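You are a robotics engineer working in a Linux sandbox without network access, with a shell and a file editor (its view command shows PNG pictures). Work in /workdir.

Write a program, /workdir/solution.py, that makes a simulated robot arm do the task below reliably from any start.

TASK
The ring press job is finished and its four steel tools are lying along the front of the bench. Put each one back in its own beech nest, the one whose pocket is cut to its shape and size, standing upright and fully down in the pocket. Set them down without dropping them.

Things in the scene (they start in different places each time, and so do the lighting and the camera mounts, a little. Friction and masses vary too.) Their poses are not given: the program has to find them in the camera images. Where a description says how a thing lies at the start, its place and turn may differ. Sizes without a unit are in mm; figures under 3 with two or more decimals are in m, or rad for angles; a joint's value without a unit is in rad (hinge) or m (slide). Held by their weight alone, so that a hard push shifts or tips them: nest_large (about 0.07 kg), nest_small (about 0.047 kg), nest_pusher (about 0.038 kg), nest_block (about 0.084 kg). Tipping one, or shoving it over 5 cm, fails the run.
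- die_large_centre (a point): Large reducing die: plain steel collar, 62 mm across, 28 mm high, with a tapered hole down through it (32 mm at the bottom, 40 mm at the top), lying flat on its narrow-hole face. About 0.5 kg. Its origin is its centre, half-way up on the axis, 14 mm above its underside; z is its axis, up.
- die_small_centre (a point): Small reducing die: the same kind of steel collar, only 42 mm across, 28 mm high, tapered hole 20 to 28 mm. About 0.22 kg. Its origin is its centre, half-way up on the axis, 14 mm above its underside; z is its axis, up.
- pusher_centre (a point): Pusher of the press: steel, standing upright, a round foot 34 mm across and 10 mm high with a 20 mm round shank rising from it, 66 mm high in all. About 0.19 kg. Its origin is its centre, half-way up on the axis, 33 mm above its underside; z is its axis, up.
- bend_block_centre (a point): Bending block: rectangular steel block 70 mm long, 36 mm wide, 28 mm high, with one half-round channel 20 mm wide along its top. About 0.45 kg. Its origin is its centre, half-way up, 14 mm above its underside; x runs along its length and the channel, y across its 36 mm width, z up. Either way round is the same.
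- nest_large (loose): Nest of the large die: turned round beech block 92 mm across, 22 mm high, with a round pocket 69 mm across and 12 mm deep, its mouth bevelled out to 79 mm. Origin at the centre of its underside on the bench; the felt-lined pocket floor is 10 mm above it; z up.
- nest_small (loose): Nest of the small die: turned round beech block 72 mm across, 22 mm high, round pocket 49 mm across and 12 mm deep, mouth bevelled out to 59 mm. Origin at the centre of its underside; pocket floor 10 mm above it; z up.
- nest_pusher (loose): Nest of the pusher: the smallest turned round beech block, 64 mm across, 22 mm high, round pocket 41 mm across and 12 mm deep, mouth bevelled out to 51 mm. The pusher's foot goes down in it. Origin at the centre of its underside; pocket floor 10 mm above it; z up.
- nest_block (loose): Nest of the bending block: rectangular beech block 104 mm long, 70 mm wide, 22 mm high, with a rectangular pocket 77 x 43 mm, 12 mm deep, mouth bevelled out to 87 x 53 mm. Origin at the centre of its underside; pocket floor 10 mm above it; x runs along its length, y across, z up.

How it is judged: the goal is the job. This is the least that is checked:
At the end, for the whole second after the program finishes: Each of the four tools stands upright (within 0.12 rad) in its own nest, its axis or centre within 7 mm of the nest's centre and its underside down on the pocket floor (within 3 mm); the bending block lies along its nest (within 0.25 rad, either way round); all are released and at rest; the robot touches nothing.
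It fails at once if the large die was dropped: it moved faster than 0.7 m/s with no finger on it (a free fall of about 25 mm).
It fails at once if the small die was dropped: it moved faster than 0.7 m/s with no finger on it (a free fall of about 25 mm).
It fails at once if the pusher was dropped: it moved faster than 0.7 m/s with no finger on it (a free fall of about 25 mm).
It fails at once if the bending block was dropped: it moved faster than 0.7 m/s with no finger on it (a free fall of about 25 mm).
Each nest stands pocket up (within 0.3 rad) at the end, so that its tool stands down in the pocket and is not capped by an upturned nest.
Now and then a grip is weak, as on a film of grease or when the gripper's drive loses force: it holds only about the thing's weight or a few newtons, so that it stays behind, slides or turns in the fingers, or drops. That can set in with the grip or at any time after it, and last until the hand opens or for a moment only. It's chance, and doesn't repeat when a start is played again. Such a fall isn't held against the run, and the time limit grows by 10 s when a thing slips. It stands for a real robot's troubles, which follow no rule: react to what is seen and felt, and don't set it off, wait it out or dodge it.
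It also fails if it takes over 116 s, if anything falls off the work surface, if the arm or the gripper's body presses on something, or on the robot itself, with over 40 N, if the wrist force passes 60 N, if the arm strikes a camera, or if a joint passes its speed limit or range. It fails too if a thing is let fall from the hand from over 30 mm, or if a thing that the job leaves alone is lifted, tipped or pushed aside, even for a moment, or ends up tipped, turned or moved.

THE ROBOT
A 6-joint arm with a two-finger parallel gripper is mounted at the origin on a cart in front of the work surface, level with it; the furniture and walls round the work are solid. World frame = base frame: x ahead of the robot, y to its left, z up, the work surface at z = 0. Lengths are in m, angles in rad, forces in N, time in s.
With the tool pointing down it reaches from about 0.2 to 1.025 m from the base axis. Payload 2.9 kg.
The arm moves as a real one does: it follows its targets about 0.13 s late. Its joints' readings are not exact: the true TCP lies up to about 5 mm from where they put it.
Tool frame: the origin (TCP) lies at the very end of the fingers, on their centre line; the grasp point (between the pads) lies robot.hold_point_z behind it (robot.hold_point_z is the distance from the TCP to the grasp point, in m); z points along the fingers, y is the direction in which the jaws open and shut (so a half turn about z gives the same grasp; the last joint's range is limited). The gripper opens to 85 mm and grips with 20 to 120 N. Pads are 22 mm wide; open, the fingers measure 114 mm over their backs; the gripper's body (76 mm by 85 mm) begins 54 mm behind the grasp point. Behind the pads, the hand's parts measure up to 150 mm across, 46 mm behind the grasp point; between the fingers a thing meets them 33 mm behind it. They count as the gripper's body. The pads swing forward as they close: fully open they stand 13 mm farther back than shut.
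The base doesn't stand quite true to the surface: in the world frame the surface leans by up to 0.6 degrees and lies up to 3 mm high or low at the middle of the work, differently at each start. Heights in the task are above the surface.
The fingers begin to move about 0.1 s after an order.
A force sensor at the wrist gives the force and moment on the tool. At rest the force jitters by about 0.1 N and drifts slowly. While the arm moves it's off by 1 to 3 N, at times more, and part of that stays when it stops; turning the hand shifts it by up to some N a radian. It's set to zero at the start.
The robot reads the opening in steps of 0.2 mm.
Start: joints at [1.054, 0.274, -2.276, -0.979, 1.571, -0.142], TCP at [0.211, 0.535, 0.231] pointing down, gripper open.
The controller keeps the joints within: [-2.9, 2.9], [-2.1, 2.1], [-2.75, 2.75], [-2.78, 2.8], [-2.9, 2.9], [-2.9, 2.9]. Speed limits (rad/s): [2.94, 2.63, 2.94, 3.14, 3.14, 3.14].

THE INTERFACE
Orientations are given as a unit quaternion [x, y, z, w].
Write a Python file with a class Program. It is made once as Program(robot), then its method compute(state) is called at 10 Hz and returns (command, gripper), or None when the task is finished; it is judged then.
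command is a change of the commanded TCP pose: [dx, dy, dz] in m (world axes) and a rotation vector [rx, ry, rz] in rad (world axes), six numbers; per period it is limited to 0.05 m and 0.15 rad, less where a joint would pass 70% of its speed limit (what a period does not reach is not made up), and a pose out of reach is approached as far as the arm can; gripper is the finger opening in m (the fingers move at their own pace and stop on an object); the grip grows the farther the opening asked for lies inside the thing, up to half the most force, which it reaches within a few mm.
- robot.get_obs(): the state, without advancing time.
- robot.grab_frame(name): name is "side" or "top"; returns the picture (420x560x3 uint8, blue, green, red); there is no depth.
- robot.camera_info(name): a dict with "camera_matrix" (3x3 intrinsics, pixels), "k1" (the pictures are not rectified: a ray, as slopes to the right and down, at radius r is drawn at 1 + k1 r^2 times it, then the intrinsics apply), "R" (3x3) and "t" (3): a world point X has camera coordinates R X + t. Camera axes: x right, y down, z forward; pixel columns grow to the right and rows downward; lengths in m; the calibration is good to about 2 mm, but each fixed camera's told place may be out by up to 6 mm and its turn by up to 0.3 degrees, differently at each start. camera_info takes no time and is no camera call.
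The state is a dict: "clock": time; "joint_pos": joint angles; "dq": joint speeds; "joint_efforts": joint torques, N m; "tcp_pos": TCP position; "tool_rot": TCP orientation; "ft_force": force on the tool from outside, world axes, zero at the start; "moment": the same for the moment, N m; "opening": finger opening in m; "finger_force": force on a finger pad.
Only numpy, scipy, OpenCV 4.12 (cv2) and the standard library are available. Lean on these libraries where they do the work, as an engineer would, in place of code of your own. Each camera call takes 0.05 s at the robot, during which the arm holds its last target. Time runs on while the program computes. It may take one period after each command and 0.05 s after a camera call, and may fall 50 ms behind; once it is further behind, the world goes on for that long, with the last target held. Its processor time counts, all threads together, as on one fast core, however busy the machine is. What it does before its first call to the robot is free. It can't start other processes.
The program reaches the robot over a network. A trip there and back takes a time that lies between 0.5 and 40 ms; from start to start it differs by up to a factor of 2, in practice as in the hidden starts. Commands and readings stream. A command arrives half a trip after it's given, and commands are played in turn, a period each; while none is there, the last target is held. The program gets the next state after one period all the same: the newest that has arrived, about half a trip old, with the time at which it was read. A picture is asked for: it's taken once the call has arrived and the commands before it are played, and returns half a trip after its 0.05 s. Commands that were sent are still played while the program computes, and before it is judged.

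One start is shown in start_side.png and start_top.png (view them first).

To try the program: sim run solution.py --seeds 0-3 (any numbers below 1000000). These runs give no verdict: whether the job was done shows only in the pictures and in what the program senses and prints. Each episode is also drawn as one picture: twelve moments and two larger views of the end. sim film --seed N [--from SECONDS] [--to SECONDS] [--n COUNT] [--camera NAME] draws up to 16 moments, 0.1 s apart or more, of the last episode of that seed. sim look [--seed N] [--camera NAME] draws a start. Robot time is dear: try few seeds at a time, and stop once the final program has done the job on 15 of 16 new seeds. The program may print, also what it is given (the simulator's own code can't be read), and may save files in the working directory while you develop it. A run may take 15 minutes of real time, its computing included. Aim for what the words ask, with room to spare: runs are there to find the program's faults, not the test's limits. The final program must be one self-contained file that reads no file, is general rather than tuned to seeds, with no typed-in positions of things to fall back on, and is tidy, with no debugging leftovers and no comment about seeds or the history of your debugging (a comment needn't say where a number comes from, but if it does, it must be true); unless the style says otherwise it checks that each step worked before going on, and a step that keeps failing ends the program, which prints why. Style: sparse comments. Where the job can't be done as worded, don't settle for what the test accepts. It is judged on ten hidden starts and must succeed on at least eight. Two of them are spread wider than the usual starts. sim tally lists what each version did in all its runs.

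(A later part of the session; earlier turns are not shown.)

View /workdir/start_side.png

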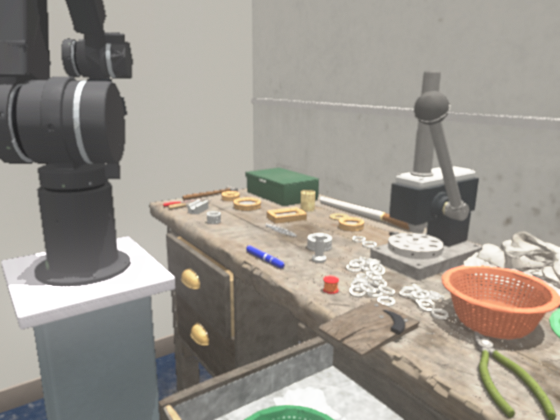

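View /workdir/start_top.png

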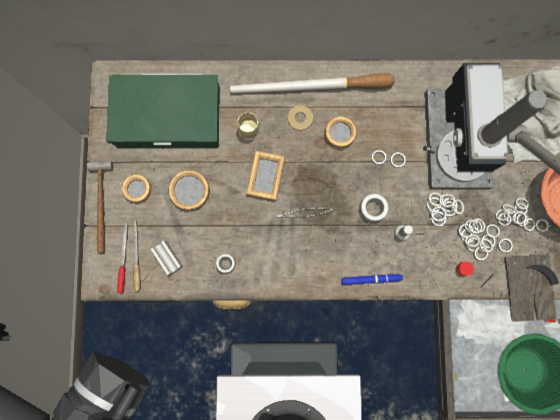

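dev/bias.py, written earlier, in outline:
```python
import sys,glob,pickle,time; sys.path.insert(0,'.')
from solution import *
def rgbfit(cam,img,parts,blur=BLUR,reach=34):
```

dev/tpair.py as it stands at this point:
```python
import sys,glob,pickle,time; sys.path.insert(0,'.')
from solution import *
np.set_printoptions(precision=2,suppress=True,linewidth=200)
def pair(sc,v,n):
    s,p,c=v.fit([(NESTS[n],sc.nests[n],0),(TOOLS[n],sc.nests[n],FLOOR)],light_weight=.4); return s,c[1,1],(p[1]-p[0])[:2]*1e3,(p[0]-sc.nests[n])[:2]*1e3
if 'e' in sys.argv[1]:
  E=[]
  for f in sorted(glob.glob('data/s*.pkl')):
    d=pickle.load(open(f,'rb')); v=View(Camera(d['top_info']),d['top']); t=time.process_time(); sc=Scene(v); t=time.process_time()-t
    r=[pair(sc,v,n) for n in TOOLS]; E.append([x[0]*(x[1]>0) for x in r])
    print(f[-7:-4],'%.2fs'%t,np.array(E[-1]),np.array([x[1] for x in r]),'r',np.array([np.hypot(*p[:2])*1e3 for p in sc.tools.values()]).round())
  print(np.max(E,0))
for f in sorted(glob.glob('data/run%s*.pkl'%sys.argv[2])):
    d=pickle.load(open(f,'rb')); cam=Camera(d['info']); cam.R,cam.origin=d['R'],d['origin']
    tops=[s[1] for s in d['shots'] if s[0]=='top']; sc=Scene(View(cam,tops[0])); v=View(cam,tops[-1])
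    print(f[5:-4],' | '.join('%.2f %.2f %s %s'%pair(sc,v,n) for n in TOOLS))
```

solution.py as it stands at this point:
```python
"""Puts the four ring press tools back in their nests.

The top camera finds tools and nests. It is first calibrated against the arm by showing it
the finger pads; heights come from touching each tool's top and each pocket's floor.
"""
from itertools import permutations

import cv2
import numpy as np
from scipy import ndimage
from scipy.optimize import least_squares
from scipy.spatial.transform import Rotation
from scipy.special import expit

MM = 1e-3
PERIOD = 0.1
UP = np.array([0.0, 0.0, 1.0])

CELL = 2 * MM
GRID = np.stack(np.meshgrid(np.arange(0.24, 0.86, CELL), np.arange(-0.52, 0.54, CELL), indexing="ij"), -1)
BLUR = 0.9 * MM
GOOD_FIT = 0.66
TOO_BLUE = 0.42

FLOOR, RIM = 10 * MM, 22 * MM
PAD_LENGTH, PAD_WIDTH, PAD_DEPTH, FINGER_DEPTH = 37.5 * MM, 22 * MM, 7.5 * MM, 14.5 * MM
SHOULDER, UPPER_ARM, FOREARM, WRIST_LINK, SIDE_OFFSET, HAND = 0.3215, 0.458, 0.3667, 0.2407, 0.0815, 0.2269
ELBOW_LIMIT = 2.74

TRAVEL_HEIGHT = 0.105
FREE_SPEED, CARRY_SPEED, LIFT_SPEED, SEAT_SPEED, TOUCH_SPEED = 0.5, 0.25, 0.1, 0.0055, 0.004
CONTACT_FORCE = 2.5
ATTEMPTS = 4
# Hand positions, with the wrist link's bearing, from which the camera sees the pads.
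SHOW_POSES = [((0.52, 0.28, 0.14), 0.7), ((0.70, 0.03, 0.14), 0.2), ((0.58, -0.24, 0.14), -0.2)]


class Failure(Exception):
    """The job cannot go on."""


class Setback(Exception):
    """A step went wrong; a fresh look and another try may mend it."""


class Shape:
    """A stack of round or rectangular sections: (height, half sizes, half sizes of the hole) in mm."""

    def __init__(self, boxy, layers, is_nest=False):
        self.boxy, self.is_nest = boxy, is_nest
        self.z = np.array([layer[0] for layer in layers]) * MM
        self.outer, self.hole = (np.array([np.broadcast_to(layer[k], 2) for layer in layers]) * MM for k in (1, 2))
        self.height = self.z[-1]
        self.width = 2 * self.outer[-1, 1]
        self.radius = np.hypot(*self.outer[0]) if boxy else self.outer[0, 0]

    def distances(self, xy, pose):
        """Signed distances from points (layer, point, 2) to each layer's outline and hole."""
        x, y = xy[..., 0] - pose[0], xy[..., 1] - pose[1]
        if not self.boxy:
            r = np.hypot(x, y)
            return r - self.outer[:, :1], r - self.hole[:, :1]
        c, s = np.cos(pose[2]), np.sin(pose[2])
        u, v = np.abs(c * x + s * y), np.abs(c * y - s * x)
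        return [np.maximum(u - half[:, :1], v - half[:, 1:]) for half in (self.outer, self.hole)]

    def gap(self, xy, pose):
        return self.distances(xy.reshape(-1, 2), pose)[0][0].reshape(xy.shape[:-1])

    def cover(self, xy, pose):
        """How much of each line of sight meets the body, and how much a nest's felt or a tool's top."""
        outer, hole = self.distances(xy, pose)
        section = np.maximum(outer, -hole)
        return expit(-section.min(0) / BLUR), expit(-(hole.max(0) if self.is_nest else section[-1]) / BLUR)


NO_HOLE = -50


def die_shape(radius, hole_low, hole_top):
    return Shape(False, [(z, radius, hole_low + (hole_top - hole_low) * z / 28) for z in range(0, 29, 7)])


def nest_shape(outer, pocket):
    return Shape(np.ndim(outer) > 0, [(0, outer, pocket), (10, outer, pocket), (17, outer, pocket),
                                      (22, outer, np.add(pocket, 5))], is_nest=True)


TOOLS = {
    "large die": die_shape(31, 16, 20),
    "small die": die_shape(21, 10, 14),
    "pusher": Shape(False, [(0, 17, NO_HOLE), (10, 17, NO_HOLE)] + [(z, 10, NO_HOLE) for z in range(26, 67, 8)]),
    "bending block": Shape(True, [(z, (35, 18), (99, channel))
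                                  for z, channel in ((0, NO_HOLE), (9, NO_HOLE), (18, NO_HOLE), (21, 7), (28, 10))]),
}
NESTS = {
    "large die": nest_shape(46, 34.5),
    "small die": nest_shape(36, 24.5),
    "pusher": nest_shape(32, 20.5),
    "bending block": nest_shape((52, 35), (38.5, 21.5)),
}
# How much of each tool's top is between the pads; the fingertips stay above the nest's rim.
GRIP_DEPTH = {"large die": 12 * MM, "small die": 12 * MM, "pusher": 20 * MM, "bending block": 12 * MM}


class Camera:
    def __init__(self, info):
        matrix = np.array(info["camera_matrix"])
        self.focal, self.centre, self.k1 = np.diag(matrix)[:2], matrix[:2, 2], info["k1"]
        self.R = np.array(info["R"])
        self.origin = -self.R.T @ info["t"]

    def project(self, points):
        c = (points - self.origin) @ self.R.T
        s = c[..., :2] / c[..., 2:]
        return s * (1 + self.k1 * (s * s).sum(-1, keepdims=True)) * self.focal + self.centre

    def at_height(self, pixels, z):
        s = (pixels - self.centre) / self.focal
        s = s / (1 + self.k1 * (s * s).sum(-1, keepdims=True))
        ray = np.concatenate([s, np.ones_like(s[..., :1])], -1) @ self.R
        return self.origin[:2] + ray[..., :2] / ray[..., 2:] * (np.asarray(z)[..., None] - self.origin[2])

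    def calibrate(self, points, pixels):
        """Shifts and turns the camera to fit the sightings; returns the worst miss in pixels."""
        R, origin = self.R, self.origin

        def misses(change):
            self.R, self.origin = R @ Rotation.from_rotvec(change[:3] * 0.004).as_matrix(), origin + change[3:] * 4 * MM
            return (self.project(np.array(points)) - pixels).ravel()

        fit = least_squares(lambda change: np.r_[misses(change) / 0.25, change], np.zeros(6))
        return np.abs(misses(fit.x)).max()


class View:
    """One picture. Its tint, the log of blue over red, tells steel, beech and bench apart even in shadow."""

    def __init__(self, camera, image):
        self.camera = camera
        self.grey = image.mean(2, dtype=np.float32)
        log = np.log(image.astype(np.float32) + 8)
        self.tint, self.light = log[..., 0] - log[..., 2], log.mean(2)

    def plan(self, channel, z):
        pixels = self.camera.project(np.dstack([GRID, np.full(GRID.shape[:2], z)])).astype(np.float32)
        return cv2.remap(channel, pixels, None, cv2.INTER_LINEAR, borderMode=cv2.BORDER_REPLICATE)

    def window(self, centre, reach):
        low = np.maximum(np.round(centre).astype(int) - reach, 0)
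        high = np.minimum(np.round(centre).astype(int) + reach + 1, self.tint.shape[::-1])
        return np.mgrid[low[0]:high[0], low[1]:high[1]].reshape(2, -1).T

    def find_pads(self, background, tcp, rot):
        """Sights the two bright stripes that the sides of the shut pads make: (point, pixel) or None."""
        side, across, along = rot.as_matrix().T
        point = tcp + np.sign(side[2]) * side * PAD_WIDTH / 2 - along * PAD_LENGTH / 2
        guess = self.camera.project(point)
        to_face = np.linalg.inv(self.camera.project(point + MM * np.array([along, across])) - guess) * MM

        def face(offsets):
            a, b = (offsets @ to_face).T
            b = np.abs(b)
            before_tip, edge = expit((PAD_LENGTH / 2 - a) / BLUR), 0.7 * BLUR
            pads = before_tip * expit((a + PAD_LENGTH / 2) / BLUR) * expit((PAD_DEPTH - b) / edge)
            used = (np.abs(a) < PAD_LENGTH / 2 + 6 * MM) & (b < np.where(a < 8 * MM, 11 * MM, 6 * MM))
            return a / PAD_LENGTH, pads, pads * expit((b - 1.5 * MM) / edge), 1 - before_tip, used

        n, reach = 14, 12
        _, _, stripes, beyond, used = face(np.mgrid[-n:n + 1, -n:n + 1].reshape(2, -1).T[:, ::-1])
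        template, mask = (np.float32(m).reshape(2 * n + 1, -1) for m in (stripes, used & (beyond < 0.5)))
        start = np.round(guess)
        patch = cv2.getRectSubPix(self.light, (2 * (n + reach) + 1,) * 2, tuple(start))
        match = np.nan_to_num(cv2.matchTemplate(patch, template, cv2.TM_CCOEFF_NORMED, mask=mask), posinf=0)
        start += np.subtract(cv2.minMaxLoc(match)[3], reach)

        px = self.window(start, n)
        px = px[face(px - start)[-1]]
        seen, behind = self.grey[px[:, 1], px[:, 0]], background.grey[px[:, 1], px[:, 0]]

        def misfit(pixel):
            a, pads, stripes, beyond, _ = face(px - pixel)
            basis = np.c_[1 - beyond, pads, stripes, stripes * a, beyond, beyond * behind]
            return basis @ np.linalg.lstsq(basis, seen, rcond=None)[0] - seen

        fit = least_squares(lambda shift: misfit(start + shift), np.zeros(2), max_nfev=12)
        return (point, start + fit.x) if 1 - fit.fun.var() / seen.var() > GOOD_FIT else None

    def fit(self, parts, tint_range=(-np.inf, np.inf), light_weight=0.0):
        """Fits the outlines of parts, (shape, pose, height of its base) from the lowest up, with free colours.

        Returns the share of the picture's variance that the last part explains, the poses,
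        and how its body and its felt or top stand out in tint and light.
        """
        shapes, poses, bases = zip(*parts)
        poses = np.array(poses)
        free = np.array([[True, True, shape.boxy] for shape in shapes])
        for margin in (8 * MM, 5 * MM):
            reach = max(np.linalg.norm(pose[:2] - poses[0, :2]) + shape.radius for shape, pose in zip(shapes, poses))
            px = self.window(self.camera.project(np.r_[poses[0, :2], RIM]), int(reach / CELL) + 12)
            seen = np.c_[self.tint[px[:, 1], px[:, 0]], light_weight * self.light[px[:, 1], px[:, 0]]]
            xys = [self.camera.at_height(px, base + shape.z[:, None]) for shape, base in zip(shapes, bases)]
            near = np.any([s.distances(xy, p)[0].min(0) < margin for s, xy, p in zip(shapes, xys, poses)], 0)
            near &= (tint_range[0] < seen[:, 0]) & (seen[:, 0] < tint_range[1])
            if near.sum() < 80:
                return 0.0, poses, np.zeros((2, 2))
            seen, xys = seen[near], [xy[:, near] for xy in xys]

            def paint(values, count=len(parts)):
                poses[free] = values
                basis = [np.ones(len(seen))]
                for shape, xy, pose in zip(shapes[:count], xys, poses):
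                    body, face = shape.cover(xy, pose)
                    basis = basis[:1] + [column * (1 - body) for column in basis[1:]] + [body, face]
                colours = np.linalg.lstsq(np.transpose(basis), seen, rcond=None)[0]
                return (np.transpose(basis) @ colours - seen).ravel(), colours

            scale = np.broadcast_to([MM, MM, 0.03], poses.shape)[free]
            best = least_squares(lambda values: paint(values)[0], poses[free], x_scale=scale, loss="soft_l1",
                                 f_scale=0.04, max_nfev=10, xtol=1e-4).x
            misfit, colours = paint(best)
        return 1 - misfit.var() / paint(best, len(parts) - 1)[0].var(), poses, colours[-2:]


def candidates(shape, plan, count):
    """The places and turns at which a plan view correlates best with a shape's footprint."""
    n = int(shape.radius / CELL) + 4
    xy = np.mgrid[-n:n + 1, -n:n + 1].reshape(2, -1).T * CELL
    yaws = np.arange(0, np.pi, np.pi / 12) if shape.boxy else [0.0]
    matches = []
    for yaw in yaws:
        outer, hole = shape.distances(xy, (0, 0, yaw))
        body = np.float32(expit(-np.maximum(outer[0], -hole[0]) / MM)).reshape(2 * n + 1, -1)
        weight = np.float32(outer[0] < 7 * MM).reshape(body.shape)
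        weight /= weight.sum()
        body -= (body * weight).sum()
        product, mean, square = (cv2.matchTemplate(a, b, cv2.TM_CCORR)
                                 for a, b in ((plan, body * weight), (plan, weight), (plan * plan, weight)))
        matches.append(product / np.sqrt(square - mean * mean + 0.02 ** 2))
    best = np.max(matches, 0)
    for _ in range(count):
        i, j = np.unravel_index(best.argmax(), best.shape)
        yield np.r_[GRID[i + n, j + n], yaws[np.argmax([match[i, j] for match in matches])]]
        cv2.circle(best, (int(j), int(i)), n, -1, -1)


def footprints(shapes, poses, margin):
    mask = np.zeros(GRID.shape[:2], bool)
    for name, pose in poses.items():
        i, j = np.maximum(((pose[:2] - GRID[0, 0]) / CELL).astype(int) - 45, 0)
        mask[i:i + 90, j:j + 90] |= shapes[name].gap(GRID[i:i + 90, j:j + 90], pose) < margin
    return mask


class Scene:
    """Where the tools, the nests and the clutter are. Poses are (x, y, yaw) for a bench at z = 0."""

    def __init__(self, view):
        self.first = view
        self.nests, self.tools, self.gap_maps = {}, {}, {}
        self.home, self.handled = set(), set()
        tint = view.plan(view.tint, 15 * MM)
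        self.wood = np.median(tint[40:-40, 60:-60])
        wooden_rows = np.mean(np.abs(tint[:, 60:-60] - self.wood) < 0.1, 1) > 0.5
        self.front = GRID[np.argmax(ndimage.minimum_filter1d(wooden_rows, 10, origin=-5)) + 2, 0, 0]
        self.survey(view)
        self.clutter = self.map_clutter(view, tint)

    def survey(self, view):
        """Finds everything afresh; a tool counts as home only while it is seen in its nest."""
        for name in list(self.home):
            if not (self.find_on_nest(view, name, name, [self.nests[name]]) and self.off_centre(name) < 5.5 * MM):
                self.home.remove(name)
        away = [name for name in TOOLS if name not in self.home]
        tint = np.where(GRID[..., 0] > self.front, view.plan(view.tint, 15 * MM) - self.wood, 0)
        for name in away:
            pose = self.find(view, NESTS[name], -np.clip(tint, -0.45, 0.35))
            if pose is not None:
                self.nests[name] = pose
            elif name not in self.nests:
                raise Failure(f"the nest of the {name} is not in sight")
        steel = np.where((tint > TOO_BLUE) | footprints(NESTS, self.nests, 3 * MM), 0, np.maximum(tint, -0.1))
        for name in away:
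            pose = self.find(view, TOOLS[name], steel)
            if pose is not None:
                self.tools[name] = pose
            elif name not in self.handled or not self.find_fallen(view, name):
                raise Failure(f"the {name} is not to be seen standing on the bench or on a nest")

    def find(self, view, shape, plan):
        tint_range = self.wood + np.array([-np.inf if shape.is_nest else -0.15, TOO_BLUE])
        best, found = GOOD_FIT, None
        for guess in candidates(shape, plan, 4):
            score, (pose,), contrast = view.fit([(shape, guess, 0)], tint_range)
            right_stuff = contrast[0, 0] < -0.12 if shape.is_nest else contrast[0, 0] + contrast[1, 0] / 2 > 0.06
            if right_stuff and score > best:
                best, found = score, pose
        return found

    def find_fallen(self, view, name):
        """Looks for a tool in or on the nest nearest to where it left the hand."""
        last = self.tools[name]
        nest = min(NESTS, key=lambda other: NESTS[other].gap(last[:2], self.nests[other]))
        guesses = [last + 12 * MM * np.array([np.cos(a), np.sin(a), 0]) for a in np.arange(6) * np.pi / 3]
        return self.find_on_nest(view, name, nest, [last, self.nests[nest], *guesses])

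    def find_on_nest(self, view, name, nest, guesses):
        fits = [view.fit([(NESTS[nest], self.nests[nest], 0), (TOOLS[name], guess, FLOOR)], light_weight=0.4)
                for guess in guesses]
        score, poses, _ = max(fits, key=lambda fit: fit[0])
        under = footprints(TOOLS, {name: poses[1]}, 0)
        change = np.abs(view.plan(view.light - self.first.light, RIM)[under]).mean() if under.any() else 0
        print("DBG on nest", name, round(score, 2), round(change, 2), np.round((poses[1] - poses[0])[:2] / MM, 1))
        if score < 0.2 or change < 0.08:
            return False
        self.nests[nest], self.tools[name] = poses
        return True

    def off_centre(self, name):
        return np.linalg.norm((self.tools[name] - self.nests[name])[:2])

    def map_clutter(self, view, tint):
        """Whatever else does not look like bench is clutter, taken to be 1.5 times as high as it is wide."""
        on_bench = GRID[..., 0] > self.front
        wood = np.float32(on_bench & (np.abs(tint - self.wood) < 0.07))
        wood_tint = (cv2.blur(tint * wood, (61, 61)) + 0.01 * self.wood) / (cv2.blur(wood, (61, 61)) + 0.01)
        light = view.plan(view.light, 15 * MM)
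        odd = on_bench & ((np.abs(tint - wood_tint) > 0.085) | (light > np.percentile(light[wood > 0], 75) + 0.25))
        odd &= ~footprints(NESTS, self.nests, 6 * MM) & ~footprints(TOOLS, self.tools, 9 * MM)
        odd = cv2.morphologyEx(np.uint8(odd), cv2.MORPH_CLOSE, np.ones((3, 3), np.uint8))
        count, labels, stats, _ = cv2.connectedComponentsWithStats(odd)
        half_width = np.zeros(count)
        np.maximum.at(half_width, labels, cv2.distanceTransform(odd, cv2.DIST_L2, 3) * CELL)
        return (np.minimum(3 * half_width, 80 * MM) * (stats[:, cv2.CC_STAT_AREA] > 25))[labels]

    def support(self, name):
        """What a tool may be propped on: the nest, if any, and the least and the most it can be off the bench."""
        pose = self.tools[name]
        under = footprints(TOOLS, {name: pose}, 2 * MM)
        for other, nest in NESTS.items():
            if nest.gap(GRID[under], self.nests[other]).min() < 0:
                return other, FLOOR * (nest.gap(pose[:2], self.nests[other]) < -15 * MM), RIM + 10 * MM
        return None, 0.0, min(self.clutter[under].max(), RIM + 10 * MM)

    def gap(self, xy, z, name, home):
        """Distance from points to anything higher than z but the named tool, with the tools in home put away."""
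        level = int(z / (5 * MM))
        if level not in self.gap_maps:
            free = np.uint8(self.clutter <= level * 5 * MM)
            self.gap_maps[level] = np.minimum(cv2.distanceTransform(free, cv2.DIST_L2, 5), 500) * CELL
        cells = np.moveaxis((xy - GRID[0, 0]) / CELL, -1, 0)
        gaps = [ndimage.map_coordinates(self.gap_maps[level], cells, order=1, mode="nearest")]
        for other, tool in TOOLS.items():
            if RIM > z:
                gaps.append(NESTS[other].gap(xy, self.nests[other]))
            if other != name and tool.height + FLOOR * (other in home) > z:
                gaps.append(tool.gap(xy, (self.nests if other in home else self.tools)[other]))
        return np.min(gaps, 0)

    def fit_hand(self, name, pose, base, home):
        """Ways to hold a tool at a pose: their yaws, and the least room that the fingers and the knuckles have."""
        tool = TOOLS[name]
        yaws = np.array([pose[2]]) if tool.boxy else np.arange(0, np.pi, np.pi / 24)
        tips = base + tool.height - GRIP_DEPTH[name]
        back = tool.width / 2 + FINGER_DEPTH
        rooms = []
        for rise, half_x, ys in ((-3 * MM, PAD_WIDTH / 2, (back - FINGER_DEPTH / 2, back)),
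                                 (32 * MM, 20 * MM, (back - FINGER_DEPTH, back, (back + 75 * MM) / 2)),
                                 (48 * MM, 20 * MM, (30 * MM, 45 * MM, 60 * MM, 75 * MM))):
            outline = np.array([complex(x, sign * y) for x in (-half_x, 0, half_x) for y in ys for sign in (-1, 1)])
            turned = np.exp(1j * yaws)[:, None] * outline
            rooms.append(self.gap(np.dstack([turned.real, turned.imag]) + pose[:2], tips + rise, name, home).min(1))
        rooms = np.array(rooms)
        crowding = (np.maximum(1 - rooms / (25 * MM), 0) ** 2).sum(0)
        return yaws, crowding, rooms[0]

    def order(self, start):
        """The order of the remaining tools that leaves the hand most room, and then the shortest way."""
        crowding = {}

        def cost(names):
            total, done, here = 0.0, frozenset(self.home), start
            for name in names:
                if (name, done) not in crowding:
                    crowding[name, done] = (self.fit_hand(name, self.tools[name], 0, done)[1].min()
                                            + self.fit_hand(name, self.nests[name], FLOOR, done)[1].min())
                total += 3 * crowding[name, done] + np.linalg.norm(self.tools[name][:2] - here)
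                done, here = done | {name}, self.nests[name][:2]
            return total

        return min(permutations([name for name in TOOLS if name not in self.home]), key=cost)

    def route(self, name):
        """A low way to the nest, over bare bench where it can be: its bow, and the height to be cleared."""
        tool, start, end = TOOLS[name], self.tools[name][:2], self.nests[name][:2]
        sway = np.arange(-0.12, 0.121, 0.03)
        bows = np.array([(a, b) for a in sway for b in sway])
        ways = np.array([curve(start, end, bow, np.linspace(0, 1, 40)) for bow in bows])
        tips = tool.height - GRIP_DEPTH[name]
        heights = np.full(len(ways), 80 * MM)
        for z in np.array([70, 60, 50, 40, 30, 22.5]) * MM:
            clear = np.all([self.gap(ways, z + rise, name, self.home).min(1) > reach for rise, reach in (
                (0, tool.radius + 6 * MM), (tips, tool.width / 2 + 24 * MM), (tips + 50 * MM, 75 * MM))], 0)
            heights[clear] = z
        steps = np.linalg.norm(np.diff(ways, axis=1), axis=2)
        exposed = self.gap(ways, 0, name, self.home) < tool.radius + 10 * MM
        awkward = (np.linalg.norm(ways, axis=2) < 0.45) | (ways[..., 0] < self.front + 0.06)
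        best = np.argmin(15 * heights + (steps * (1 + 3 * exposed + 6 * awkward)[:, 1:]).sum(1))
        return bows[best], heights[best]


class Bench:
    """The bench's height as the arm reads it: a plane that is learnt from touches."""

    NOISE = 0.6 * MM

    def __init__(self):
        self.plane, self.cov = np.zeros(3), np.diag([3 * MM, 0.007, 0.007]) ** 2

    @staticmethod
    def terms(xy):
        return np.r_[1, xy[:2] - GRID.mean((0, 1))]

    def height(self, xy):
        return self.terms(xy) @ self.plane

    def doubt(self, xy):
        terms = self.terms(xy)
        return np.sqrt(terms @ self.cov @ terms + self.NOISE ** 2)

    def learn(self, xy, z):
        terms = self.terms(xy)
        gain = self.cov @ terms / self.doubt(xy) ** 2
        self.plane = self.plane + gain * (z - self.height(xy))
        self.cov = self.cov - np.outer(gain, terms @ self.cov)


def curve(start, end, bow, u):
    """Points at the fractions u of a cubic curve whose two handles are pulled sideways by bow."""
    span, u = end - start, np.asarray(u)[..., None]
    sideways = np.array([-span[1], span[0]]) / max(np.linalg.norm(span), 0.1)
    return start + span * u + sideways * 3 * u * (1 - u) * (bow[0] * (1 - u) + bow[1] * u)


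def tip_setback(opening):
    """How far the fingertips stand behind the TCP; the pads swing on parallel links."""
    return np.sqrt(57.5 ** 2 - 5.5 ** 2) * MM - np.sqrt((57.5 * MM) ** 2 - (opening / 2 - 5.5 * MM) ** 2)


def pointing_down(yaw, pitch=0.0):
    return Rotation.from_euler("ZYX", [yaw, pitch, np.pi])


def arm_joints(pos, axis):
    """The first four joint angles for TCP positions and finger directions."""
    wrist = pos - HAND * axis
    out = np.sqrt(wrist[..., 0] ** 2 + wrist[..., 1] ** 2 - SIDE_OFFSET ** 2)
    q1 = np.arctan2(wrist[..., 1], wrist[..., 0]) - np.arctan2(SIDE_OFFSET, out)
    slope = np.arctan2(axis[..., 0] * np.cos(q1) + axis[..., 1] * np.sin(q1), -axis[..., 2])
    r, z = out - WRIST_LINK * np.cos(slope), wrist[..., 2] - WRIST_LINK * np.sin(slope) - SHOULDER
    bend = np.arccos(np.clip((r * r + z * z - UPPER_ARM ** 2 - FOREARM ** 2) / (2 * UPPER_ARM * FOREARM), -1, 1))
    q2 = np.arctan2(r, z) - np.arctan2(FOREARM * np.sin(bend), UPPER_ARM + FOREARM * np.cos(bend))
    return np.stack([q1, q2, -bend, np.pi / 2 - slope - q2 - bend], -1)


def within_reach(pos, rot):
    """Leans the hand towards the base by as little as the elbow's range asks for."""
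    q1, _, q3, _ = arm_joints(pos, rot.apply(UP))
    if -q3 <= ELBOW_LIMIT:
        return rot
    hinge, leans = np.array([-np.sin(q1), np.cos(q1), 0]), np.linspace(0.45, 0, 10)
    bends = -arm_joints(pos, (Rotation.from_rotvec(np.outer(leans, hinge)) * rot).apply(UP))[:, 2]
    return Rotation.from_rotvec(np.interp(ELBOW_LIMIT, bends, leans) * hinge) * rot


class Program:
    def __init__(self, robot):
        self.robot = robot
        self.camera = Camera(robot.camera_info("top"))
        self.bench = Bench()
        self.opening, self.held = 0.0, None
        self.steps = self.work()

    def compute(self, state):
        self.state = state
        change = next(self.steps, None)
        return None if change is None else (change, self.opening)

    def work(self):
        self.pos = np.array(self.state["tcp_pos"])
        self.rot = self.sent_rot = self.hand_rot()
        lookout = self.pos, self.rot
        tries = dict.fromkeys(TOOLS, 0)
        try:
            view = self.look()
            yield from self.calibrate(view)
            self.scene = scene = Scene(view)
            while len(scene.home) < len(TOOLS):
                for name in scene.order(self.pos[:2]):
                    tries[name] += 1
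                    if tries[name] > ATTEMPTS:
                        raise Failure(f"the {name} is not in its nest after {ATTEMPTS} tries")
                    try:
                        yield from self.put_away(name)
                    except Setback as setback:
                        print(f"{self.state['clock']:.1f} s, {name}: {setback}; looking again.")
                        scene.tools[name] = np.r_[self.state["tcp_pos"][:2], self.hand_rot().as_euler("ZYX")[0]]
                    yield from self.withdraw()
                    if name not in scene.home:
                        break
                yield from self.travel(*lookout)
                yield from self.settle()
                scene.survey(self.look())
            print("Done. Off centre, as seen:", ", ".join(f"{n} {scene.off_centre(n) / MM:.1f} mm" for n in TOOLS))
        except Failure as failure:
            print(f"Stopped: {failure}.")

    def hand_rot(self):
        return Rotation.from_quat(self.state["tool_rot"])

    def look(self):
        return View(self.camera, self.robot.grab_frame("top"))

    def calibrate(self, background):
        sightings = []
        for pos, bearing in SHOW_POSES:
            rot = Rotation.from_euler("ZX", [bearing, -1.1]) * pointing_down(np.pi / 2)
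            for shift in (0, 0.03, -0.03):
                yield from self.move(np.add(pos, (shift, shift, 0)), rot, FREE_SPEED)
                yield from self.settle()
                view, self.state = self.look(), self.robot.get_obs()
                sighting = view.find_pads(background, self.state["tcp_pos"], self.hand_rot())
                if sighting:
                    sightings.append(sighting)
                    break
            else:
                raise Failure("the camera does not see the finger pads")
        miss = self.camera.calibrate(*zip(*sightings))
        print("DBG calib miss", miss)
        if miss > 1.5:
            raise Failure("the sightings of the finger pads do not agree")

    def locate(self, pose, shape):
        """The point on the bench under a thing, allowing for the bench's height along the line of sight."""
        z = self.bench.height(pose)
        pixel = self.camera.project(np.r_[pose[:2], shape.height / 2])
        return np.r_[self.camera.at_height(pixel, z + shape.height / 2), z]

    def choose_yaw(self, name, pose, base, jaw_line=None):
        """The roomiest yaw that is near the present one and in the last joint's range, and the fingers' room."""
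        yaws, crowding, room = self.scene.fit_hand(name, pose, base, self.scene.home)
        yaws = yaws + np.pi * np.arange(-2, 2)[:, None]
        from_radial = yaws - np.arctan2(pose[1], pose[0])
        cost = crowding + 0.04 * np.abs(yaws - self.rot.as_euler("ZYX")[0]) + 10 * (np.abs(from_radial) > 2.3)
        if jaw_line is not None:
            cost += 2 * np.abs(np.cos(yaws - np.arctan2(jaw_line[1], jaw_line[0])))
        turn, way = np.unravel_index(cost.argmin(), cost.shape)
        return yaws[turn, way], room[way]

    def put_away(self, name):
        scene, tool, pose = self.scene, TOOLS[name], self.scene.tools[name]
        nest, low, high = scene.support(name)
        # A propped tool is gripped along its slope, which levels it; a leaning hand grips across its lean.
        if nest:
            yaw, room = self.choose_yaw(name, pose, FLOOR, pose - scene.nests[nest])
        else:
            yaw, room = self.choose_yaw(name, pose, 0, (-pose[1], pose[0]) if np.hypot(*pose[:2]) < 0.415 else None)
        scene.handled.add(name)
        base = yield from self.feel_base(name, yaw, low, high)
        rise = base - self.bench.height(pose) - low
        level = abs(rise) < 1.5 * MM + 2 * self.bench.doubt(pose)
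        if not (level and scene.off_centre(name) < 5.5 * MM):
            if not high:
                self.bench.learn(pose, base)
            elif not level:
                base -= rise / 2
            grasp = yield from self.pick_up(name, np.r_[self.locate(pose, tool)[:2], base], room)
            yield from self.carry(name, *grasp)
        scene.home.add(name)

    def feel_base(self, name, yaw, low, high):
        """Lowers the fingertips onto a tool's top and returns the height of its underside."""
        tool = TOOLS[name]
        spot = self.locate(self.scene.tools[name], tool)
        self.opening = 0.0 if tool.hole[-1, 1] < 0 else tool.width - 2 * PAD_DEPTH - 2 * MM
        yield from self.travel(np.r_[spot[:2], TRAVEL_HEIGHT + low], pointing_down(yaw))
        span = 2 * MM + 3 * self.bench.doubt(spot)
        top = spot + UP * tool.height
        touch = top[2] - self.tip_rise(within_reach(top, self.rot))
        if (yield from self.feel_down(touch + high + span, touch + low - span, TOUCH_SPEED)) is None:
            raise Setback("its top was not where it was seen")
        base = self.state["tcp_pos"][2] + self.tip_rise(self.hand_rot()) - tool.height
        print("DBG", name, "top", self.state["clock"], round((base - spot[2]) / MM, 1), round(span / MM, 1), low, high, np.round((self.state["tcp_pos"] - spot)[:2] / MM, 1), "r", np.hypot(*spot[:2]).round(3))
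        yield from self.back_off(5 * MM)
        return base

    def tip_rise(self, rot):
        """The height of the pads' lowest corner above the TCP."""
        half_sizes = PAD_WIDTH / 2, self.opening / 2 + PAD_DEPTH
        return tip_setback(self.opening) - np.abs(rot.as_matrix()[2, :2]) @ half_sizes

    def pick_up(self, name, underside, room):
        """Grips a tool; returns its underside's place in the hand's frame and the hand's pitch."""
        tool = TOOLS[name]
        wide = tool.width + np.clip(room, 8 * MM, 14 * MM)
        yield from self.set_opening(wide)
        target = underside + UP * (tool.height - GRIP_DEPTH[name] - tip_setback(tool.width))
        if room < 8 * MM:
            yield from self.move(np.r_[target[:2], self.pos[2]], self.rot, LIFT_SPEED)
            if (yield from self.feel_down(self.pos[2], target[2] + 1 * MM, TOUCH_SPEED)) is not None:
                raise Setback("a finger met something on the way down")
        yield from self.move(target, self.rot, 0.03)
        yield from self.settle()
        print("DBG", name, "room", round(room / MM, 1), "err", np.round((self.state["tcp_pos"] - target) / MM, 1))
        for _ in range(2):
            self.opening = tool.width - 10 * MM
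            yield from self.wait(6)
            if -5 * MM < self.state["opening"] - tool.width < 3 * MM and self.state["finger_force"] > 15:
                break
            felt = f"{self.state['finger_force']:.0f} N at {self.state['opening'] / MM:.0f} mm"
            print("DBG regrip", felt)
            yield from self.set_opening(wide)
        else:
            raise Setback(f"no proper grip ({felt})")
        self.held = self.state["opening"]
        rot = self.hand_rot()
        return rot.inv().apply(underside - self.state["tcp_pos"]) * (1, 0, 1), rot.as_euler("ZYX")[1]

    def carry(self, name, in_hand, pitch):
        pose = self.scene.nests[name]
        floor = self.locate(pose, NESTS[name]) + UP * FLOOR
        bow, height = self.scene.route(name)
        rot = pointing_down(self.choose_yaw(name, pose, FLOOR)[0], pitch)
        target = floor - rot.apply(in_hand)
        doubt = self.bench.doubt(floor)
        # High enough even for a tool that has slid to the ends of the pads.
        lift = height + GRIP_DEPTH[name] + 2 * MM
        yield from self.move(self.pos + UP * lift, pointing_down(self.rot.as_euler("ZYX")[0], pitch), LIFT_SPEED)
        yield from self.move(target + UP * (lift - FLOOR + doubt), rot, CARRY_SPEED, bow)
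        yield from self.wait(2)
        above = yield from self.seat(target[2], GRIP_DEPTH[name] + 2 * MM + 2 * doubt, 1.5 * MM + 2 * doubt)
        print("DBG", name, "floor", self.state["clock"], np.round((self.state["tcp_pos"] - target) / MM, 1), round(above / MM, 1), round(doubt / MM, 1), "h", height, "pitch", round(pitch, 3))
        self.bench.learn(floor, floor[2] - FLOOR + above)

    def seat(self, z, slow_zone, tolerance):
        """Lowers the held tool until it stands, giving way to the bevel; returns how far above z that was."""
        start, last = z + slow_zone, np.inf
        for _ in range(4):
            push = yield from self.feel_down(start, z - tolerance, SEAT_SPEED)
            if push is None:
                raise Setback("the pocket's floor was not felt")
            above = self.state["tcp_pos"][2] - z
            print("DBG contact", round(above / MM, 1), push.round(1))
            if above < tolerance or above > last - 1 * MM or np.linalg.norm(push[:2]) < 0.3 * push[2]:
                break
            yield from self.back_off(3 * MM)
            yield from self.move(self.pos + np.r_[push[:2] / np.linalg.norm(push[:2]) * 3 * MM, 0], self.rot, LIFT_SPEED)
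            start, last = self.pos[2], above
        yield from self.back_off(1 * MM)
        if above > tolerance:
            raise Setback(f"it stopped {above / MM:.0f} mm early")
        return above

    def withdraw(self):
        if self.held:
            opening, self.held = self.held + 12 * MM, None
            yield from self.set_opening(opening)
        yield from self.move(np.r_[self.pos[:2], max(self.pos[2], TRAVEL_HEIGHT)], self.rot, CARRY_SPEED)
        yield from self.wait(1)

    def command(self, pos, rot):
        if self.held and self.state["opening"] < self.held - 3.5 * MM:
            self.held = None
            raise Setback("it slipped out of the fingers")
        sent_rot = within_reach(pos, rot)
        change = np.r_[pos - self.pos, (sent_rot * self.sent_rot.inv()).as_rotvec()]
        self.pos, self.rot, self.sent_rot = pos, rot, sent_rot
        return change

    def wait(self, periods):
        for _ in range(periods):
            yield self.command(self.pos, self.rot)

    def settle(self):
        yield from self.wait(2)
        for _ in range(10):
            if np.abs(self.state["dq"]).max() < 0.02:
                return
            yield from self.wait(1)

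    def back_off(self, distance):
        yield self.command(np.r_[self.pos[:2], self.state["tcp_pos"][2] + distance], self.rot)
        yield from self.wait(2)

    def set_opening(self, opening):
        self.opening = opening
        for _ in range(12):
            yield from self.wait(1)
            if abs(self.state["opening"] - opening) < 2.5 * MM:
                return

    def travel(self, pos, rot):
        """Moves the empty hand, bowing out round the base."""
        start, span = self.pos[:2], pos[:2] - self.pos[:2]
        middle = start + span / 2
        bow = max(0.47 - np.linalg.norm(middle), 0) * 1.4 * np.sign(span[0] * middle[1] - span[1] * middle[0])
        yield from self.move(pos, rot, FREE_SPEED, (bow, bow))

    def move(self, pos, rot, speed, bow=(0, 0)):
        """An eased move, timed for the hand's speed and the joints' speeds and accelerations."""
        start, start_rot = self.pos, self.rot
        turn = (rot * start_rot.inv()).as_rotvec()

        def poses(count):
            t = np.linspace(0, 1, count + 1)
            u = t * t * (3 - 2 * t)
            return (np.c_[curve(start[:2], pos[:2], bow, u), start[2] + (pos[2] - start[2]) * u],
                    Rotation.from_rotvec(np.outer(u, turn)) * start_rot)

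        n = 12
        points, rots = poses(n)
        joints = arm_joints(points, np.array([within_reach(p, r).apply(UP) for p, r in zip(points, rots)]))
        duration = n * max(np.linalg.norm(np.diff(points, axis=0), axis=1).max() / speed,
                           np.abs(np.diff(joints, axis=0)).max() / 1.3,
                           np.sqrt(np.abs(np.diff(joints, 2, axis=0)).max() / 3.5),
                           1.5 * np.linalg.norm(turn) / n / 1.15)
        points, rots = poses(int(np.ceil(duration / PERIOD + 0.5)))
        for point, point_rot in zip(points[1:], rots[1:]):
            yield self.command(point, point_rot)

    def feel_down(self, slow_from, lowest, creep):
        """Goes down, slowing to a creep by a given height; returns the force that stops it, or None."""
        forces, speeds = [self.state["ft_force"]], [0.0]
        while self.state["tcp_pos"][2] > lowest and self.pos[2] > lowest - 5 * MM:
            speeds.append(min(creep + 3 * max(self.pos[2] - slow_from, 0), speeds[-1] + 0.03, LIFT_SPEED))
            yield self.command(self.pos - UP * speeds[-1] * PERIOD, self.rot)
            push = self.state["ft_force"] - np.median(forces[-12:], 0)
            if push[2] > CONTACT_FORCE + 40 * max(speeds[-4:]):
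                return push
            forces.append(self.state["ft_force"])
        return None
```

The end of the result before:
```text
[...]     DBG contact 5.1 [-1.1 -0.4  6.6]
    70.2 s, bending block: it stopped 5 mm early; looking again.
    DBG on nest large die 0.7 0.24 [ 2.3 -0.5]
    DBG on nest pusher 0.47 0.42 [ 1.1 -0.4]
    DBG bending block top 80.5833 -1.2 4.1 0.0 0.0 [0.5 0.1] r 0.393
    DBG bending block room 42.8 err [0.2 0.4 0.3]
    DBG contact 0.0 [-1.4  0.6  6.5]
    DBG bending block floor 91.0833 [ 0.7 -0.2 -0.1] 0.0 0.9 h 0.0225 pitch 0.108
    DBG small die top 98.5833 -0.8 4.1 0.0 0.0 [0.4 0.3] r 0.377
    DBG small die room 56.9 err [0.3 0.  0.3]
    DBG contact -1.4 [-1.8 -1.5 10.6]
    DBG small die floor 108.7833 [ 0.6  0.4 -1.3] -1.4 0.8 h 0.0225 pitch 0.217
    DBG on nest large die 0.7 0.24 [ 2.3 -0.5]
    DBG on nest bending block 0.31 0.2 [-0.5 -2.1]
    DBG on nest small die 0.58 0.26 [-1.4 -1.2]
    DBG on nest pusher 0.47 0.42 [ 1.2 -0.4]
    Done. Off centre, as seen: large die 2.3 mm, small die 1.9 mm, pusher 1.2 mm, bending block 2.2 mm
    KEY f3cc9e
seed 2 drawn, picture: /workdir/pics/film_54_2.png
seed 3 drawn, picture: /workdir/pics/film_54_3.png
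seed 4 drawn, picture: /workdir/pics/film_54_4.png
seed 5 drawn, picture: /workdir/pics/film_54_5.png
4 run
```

```bash
cd /workdir; python3 - <<'EOF'
import pickle,numpy as np,cv2
d=pickle.load(open('data/runc_004.pkl','rb')); tops=[s[1] for s in d['shots'] if s[0]=='top']
a=[cv2.resize(t[120:290,130:430],None,fx=3,fy=3,interpolation=cv2.INTER_CUBIC) for t in tops[4:7]]
a.append(cv2.resize(d['shots'][-1][1][150:320,130:430],None,fx=3,fy=3,interpolation=cv2.INTER_CUBIC))
cv2.imwrite('pics/t.png',np.vstack([np.hstack(a[:2]),np.hstack(a[2:])]))
EOF
sim tally | tail -4
```

View /workdir/pics/t.png

```text
version 5, dev/logged.py: 2 runs, on seeds 0-1; peak wrist force 45 N, highest fall 0 mm, largest shift of a thing to be left alone 0 mm
version 6, dev/logged.py: 4 runs, on seeds 21-23,34; peak wrist force 37 N, highest fall 0 mm, largest shift of a thing to be left alone 0 mm
version 7, dev/logged.py: 4 runs, on seeds 2-5; peak wrist force 36 N, highest fall 2 mm, largest shift of a thing to be left alone 0 mm
The program as it stands hasn't run.
```

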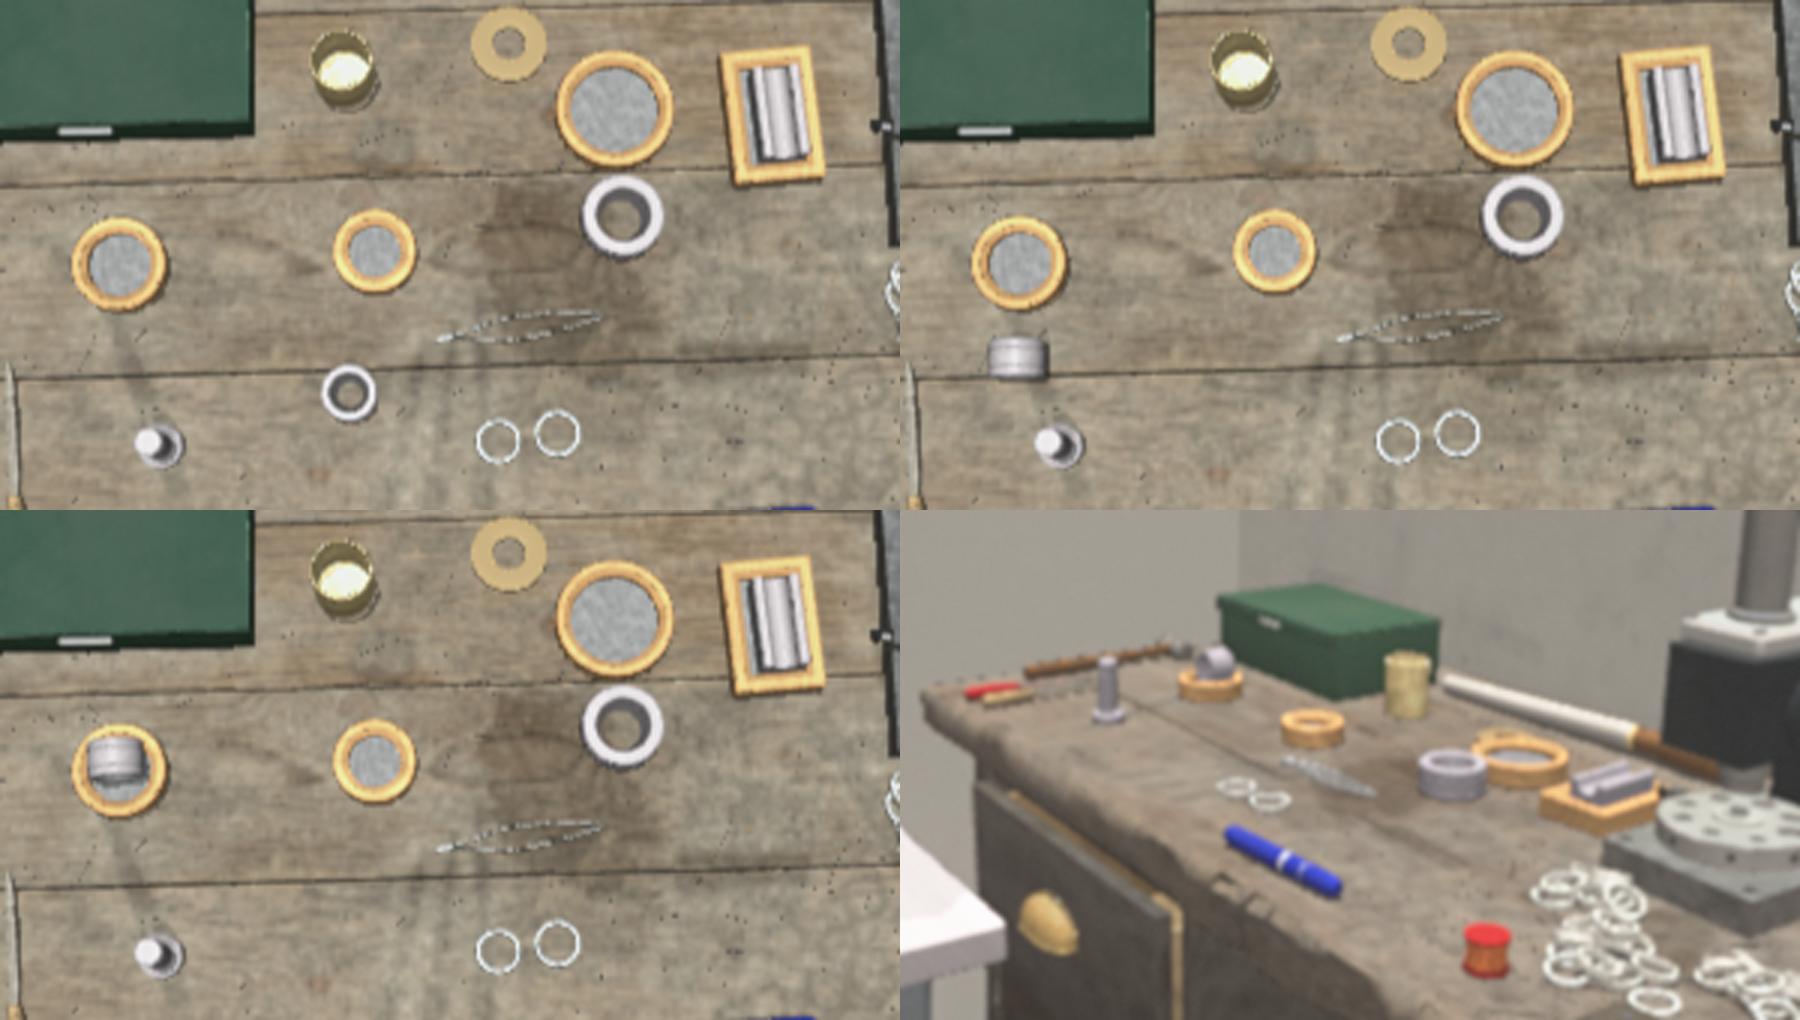

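```bash
cd /workdir; cat > dev/reg.py <<'EOF'
import sys,glob,pickle; sys.path.insert(0,'.'); sys.path.insert(0,'dev')
from bias import *
rows=[]
for f in sys.argv[1:]:
    d=pickle.load(open(f,'rb')); cam=Camera(d['info']); cam.R,cam.origin=d['R'],d['origin']; b=Bench(); b.plane=d['plane']
    tops=[s[1] for s in d['shots'] if s[0]=='top']; sc=Scene(View(cam,tops[0])); L=d['log']
    rel=[L[i] for i in range(1,len(L)) if L[i-1]['held'] and not L[i]['held']]
    for n in TOOLS:
        r=[s for s in rel if np.linalg.norm(s['tcp_pos'][:2]-sc.nests[n][:2])<.02]
        if len(r)!=1: continue
        s=r[0]; p=rgbfit(cam,tops[-1],[(NESTS[n],sc.nests[n],0),(TOOLS[n],sc.nests[n],FLOOR)])
        xy=cam.at_height(cam.project(np.r_[p[1][:2],.03]),.03+b.height(p[1])); R=Rotation.from_quat(s['tool_rot']).as_matrix()
        j=R[:2,1]*np.sign(R[:2,1].sum()); e=(xy-s['tcp_pos'][:2])@j*1e3; tot=(p[1]-p[0])[:2]*1e3
        rows.append(np.r_[xy,j,e,tot]); print(f[5:-4],n[:6],rows[-1])
a=np.array(rows); A=np.c_[a[:,2:4],((a[:,:2]-[.6,.03])*a[:,2:4]).sum(1)]
c=np.linalg.lstsq(A,a[:,4],rcond=None)[0]; print('jaw-axis error: offset x,y, scale',c,'resid',(A@c-a[:,4]).std())
for k in (5,6):
    A=np.c_[np.ones(len(a)),a[:,:2]-[.6,.03]]; c=np.linalg.lstsq(A,a[:,k],rcond=None)[0]; print('total',c,(A@c-a[:,k]).std())
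print('norm mean/max',np.hypot(a[:,5],a[:,6]).mean(),np.hypot(a[:,5],a[:,6]).max())
EOF
OMP_NUM_THREADS=1 python3 dev/reg.py data/runa* data/runb* data/runc_003.pkl data/runc_005.pkl
```

```text
runa_000 large  [ 0.48  0.22 -0.13  0.99 -0.88  1.68  0.26]
runa_000 small  [ 0.69 -0.18 -0.38  0.92 -1.5   2.84 -0.56]
runa_000 pusher [ 0.57  0.3  -0.13  0.99 -1.3  -0.06 -0.75]
runa_000 bendin [ 0.6   0.03 -0.18  0.98 -2.54  1.24 -3.06]
runa_001 large  [ 0.58  0.31 -0.26  0.97 -1.12  1.25 -0.32]
runa_001 small  [ 0.67 -0.12 -0.26  0.97 -1.72 -1.17 -2.52]
runa_001 pusher [ 0.48  0.23  0.97 -0.26  0.45  2.56  2.71]
runa_001 bendin [ 0.64 -0.02 -0.22  0.98 -1.97  1.63 -2.32]
runb_021 large  [ 0.56  0.1  -0.    1.   -1.15  2.15 -0.64]
runb_021 small  [ 0.67 -0.09 -0.26  0.97 -2.13  1.29 -2.27]
runb_021 pusher [ 0.64 -0.19  0.97 -0.26  1.4   2.5  -1.27]
runb_021 bendin [ 0.58  0.29  0.01  1.   -0.53  2.29  1.22]
runb_022 large  [ 0.65 -0.01  0.97 -0.26  1.22  1.73  0.37]
runb_022 small  [ 0.57  0.34 -0.26  0.97 -1.2   2.03  0.27]
runb_022 pusher [ 0.52  0.25  0.97 -0.26  0.86  2.14  2.2 ]
runb_022 bendin [ 0.62 -0.25 -0.16  0.99 -2.19 -0.86 -2.78]
runb_023 large  [ 0.62 -0.07 -0.5   0.87 -1.    3.53 -1.06]
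runb_023 small  [ 0.61  0.06  0.87 -0.5   1.49  3.27 -0.69]
runb_023 pusher [ 0.72  0.    0.97 -0.26  1.87  3.27  0.47]
runb_023 bendin [ 0.55  0.22 -0.28  0.96 -0.57  2.46 -0.05]
runb_034 large  [ 0.67 -0.21 -0.    1.   -2.27  1.21 -2.55]
runb_034 small  [ 0.61 -0.05  0.    1.   -1.97  0.83 -1.88]
runb_034 pusher [ 0.61  0.08  0.97 -0.26  2.    3.53  0.88]
runb_034 bendin [ 0.52  0.25  0.02  1.   -1.15 -0.8  -0.47]
runc_003 large  [ 0.66 -0.21  0.97 -0.26  1.81 -0.32  0.46]
runc_003 small  [ 0.6  -0.01  0.92 -0.38  1.48  2.65 -1.16]
runc_003 pusher [ 0.54  0.17 -0.38  0.92 -0.05  1.47  0.38]
runc_005 large  [ 0.56  0.14  0.97 -0.26  1.49  2.49 -0.32]
runc_005 small  [ 0.6   0.26  0.13  0.99 -1.7  -0.67 -0.83]
runc_005 pusher [ 0.61 -0.27  0.97 -0.26  1.14  1.96 -1.5 ]
runc_005 bendin [ 0.69 -0.03  0.05  1.   -2.9   0.23 -2.49]
jaw-axis error: offset x,y, scale [ 0.81 -1.54  2.37] resid 0.5302332548635522
total [ 1.56 -0.97  0.24] 1.3206582931291242
total [-0.69 -5.73  3.14] 1.12475717335826
norm mean/max 2.4215582836036473 3.7275765911663226
```

```bash
cd /workdir; python3 - <<'EOF'
import re
t=open('solution.py').read()
def rep(a,b):
    global t
    assert t.count(a)==1,(a,t.count(a)); t=t.replace(a,b)
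t=re.sub(r'(?m)^ *print\("DBG.*\n','',t)
rep('''TOO_BLUE = 0.42
''','''TOO_BLUE = 0.42
# Both measured: the pad stripes' distance from the tilted hand's axis, and how much higher than they
# are the nests look, their bright tops outweighing their dark walls.
STRIPE_OFFSET, NEST_LIFT = 7.7 * MM, 2.5 * MM
''')
rep("side * PAD_WIDTH / 2 - along","side * STRIPE_OFFSET - along")
rep("view.fit([(shape, guess, 0)], tint_range)","view.fit([(shape, guess, NEST_LIFT * shape.is_nest)], tint_range)")
rep("ATTEMPTS = 4\n","ATTEMPTS = 4\nCENTRED = 5.5 * MM\nLAST_LOOK_BY = 108.0\n")
t=t.replace("self.off_centre(name) < 5.5 * MM","self.off_centre(name) < CENTRED").replace("scene.off_centre(name) < 5.5 * MM","scene.off_centre(name) < CENTRED")
rep('''        if score < 0.2 or change < 0.08:
''','''        if score < 0.15 or change < 0.08 or NESTS[nest].gap(poses[1, :2], poses[0]) > TOOLS[name].radius:
''')
rep('''        pose = self.tools[name]
        under = footprints(TOOLS, {name: pose}, 2 * MM)
''','''        if name not in self.handled:
            return None, 0.0, 0.0
        if self.off_centre(name) < CENTRED:
            return name, FLOOR, RIM
        pose = self.tools[name]
        under = footprints(TOOLS, {name: pose}, 2 * MM)
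''')
rep("return None, 0.0, min(self.clutter[under].max(), RIM + 10 * MM)","return None, 0.0, np.clip(self.clutter[under].max(), 3 * MM, RIM)")
rep('''        """The order of the remaining tools that leaves the hand most room, and then the shortest way."""
        crowding = {}
''','''        """The order of the remaining tools: any on a nest first, then by room for the hand, then by distance."""
        away = [name for name in TOOLS if name not in self.home]
        on_nests = [name for name in away if self.support(name)[0]]
        crowding = {}
''')
rep('''            total, done, here = 0.0, frozenset(self.home), start
''','''            total, done, here = 100.0 * sum(map(names.index, on_nests)), frozenset(self.home), start
''')
rep("min(permutations([name for name in TOOLS if name not in self.home]), key=cost)","min(permutations(away), key=cost)")
rep("NOISE = 0.6 * MM","NOISE = 0.75 * MM")
rep('''        scene.handled.add(name)
        base = yield from self.feel_base(name, yaw, low, high)
        rise = base - self.bench.height(pose) - low
        level = abs(rise) < 1.5 * MM + 2 * self.bench.doubt(pose)
        if not (level and scene.off_centre(name) < CENTRED):
            if not high:
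                self.bench.learn(pose, base)
            elif not level:
                base -= rise / 2
            grasp = yield from self.pick_up(name, np.r_[self.locate(pose, tool)[:2], base], room)
            yield from self.carry(name, *grasp)
        scene.home.add(name)
''','''        base = yield from self.feel_base(name, yaw, low, high)
        rise, tolerance = base - self.bench.height(pose) - low, self.bench.tolerance(pose)
        if name not in scene.handled:
            self.bench.learn(pose, base)
        elif low + rise > high + tolerance:
            raise Failure(f"the {name} stands {rise / MM:.0f} mm too high; it seems to have tipped over")
        elif rise > tolerance:
            base -= rise / 2
        elif scene.off_centre(name) < CENTRED:
            scene.home.add(name)
            return
        scene.handled.add(name)
        grasp = yield from self.pick_up(name, np.r_[self.locate(pose, tool)[:2], base], room)
        yield from self.carry(name, *grasp)
        scene.home.add(name)
''')
rep('''    def learn(self, xy, z):
''','''    def tolerance(self, xy):
        return 1.2 * MM + 2 * self.doubt(xy)

    def learn(self, xy, z):
''')
rep("span = 2 * MM + 3 * self.bench.doubt(spot)","span = 1.5 * MM + 3 * self.bench.doubt(spot)")
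rep("touch + low - span, TOUCH_SPEED","touch + low - span - 5 * MM, TOUCH_SPEED")
rep("GRIP_DEPTH[name] + 2 * MM + 2 * doubt, 1.5 * MM + 2 * doubt)","GRIP_DEPTH[name] + 1.5 * MM + 2 * doubt, self.bench.tolerance(floor))")
rep("self.feel_down(start, z - tolerance, SEAT_SPEED)","self.feel_down(start, z - tolerance - 3 * MM, SEAT_SPEED)")
rep("< 0.3 * push[2]","< 0.4 * push[2]")
rep('''        if above > tolerance:
            raise Setback(f"it stopped {above / MM:.0f} mm early")
''','''        if abs(above) > tolerance:
            raise Setback(f"the hand stopped {above / MM:+.0f} mm from the expected height")
''')
rep('''                yield from self.travel(*lookout)
''','''                if len(scene.home) == len(TOOLS) and self.state["clock"] > LAST_LOOK_BY:
                    print("Done by feel; there is no time for a last look.")
                    return
                yield from self.travel(*lookout)
''')
open('solution.py','w').write(t)
EOF
cat > dev/stress.py <<'EOF'
import sys,glob,pickle,time; sys.path.insert(0,'.')
from solution import *
from multiprocessing import Pool
def one(f):
    rng=np.random.default_rng(int(f[-7:-4])); d=pickle.load(open(f,'rb')); cam=Camera(d['top_info']); ref=Scene(View(cam,d['top'])); out=[]
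    for tag,g,bl,nz in (('dark',.55,0,1.5),('bright',1.25,0,0),('warm',[.85,1,1.12],0,0),('cool',[1.15,1,.87],0,0),('blur',1,.8,0),('noise',1,0,3)):
        im=d['top']*np.array(g,float)
        if bl: im=cv2.GaussianBlur(im,(0,0),bl)
        im=np.uint8(np.clip(im+rng.normal(0,nz+1e-9,im.shape),0,255))
        try:
            sc=Scene(View(cam,im)); e=max(np.linalg.norm((a[n]-b[n])[:2]) for a,b in((sc.tools,ref.tools),(sc.nests,ref.nests)) for n in TOOLS)*1e3
            if e>1.2 or abs(sc.front-ref.front)>.005: out.append('%s err %.1f front %.3f'%(tag,e,sc.front))
        except Failure as x: out.append(f'{tag}: {x}')
    return f[-7:-4],out
cv2.setNumThreads(1)
for k,o in Pool(4).map(one,sorted(glob.glob('data/s*.pkl'))):
    if o: print(k,o)
EOF
time OMP_NUM_THREADS=1 python3 dev/stress.py
```

```text
008 ['bright: the nest of the large die is not in sight']
020 ['dark: the small die is not to be seen standing on the bench or on a nest', 'noise: the small die is not to be seen standing on the bench or on a nest']
022 ['bright: the nest of the large die is not in sight']
025 ['bright: the nest of the small die is not in sight']
028 ['cool: the large die is not to be seen standing on the bench or on a nest']
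030 ['noise: the small die is not to be seen standing on the bench or on a nest']
031 ['cool: the large die is not to be seen standing on the bench or on a nest']

real	0m55.646s
user	2m59.179s
sys	0m3.971s
```

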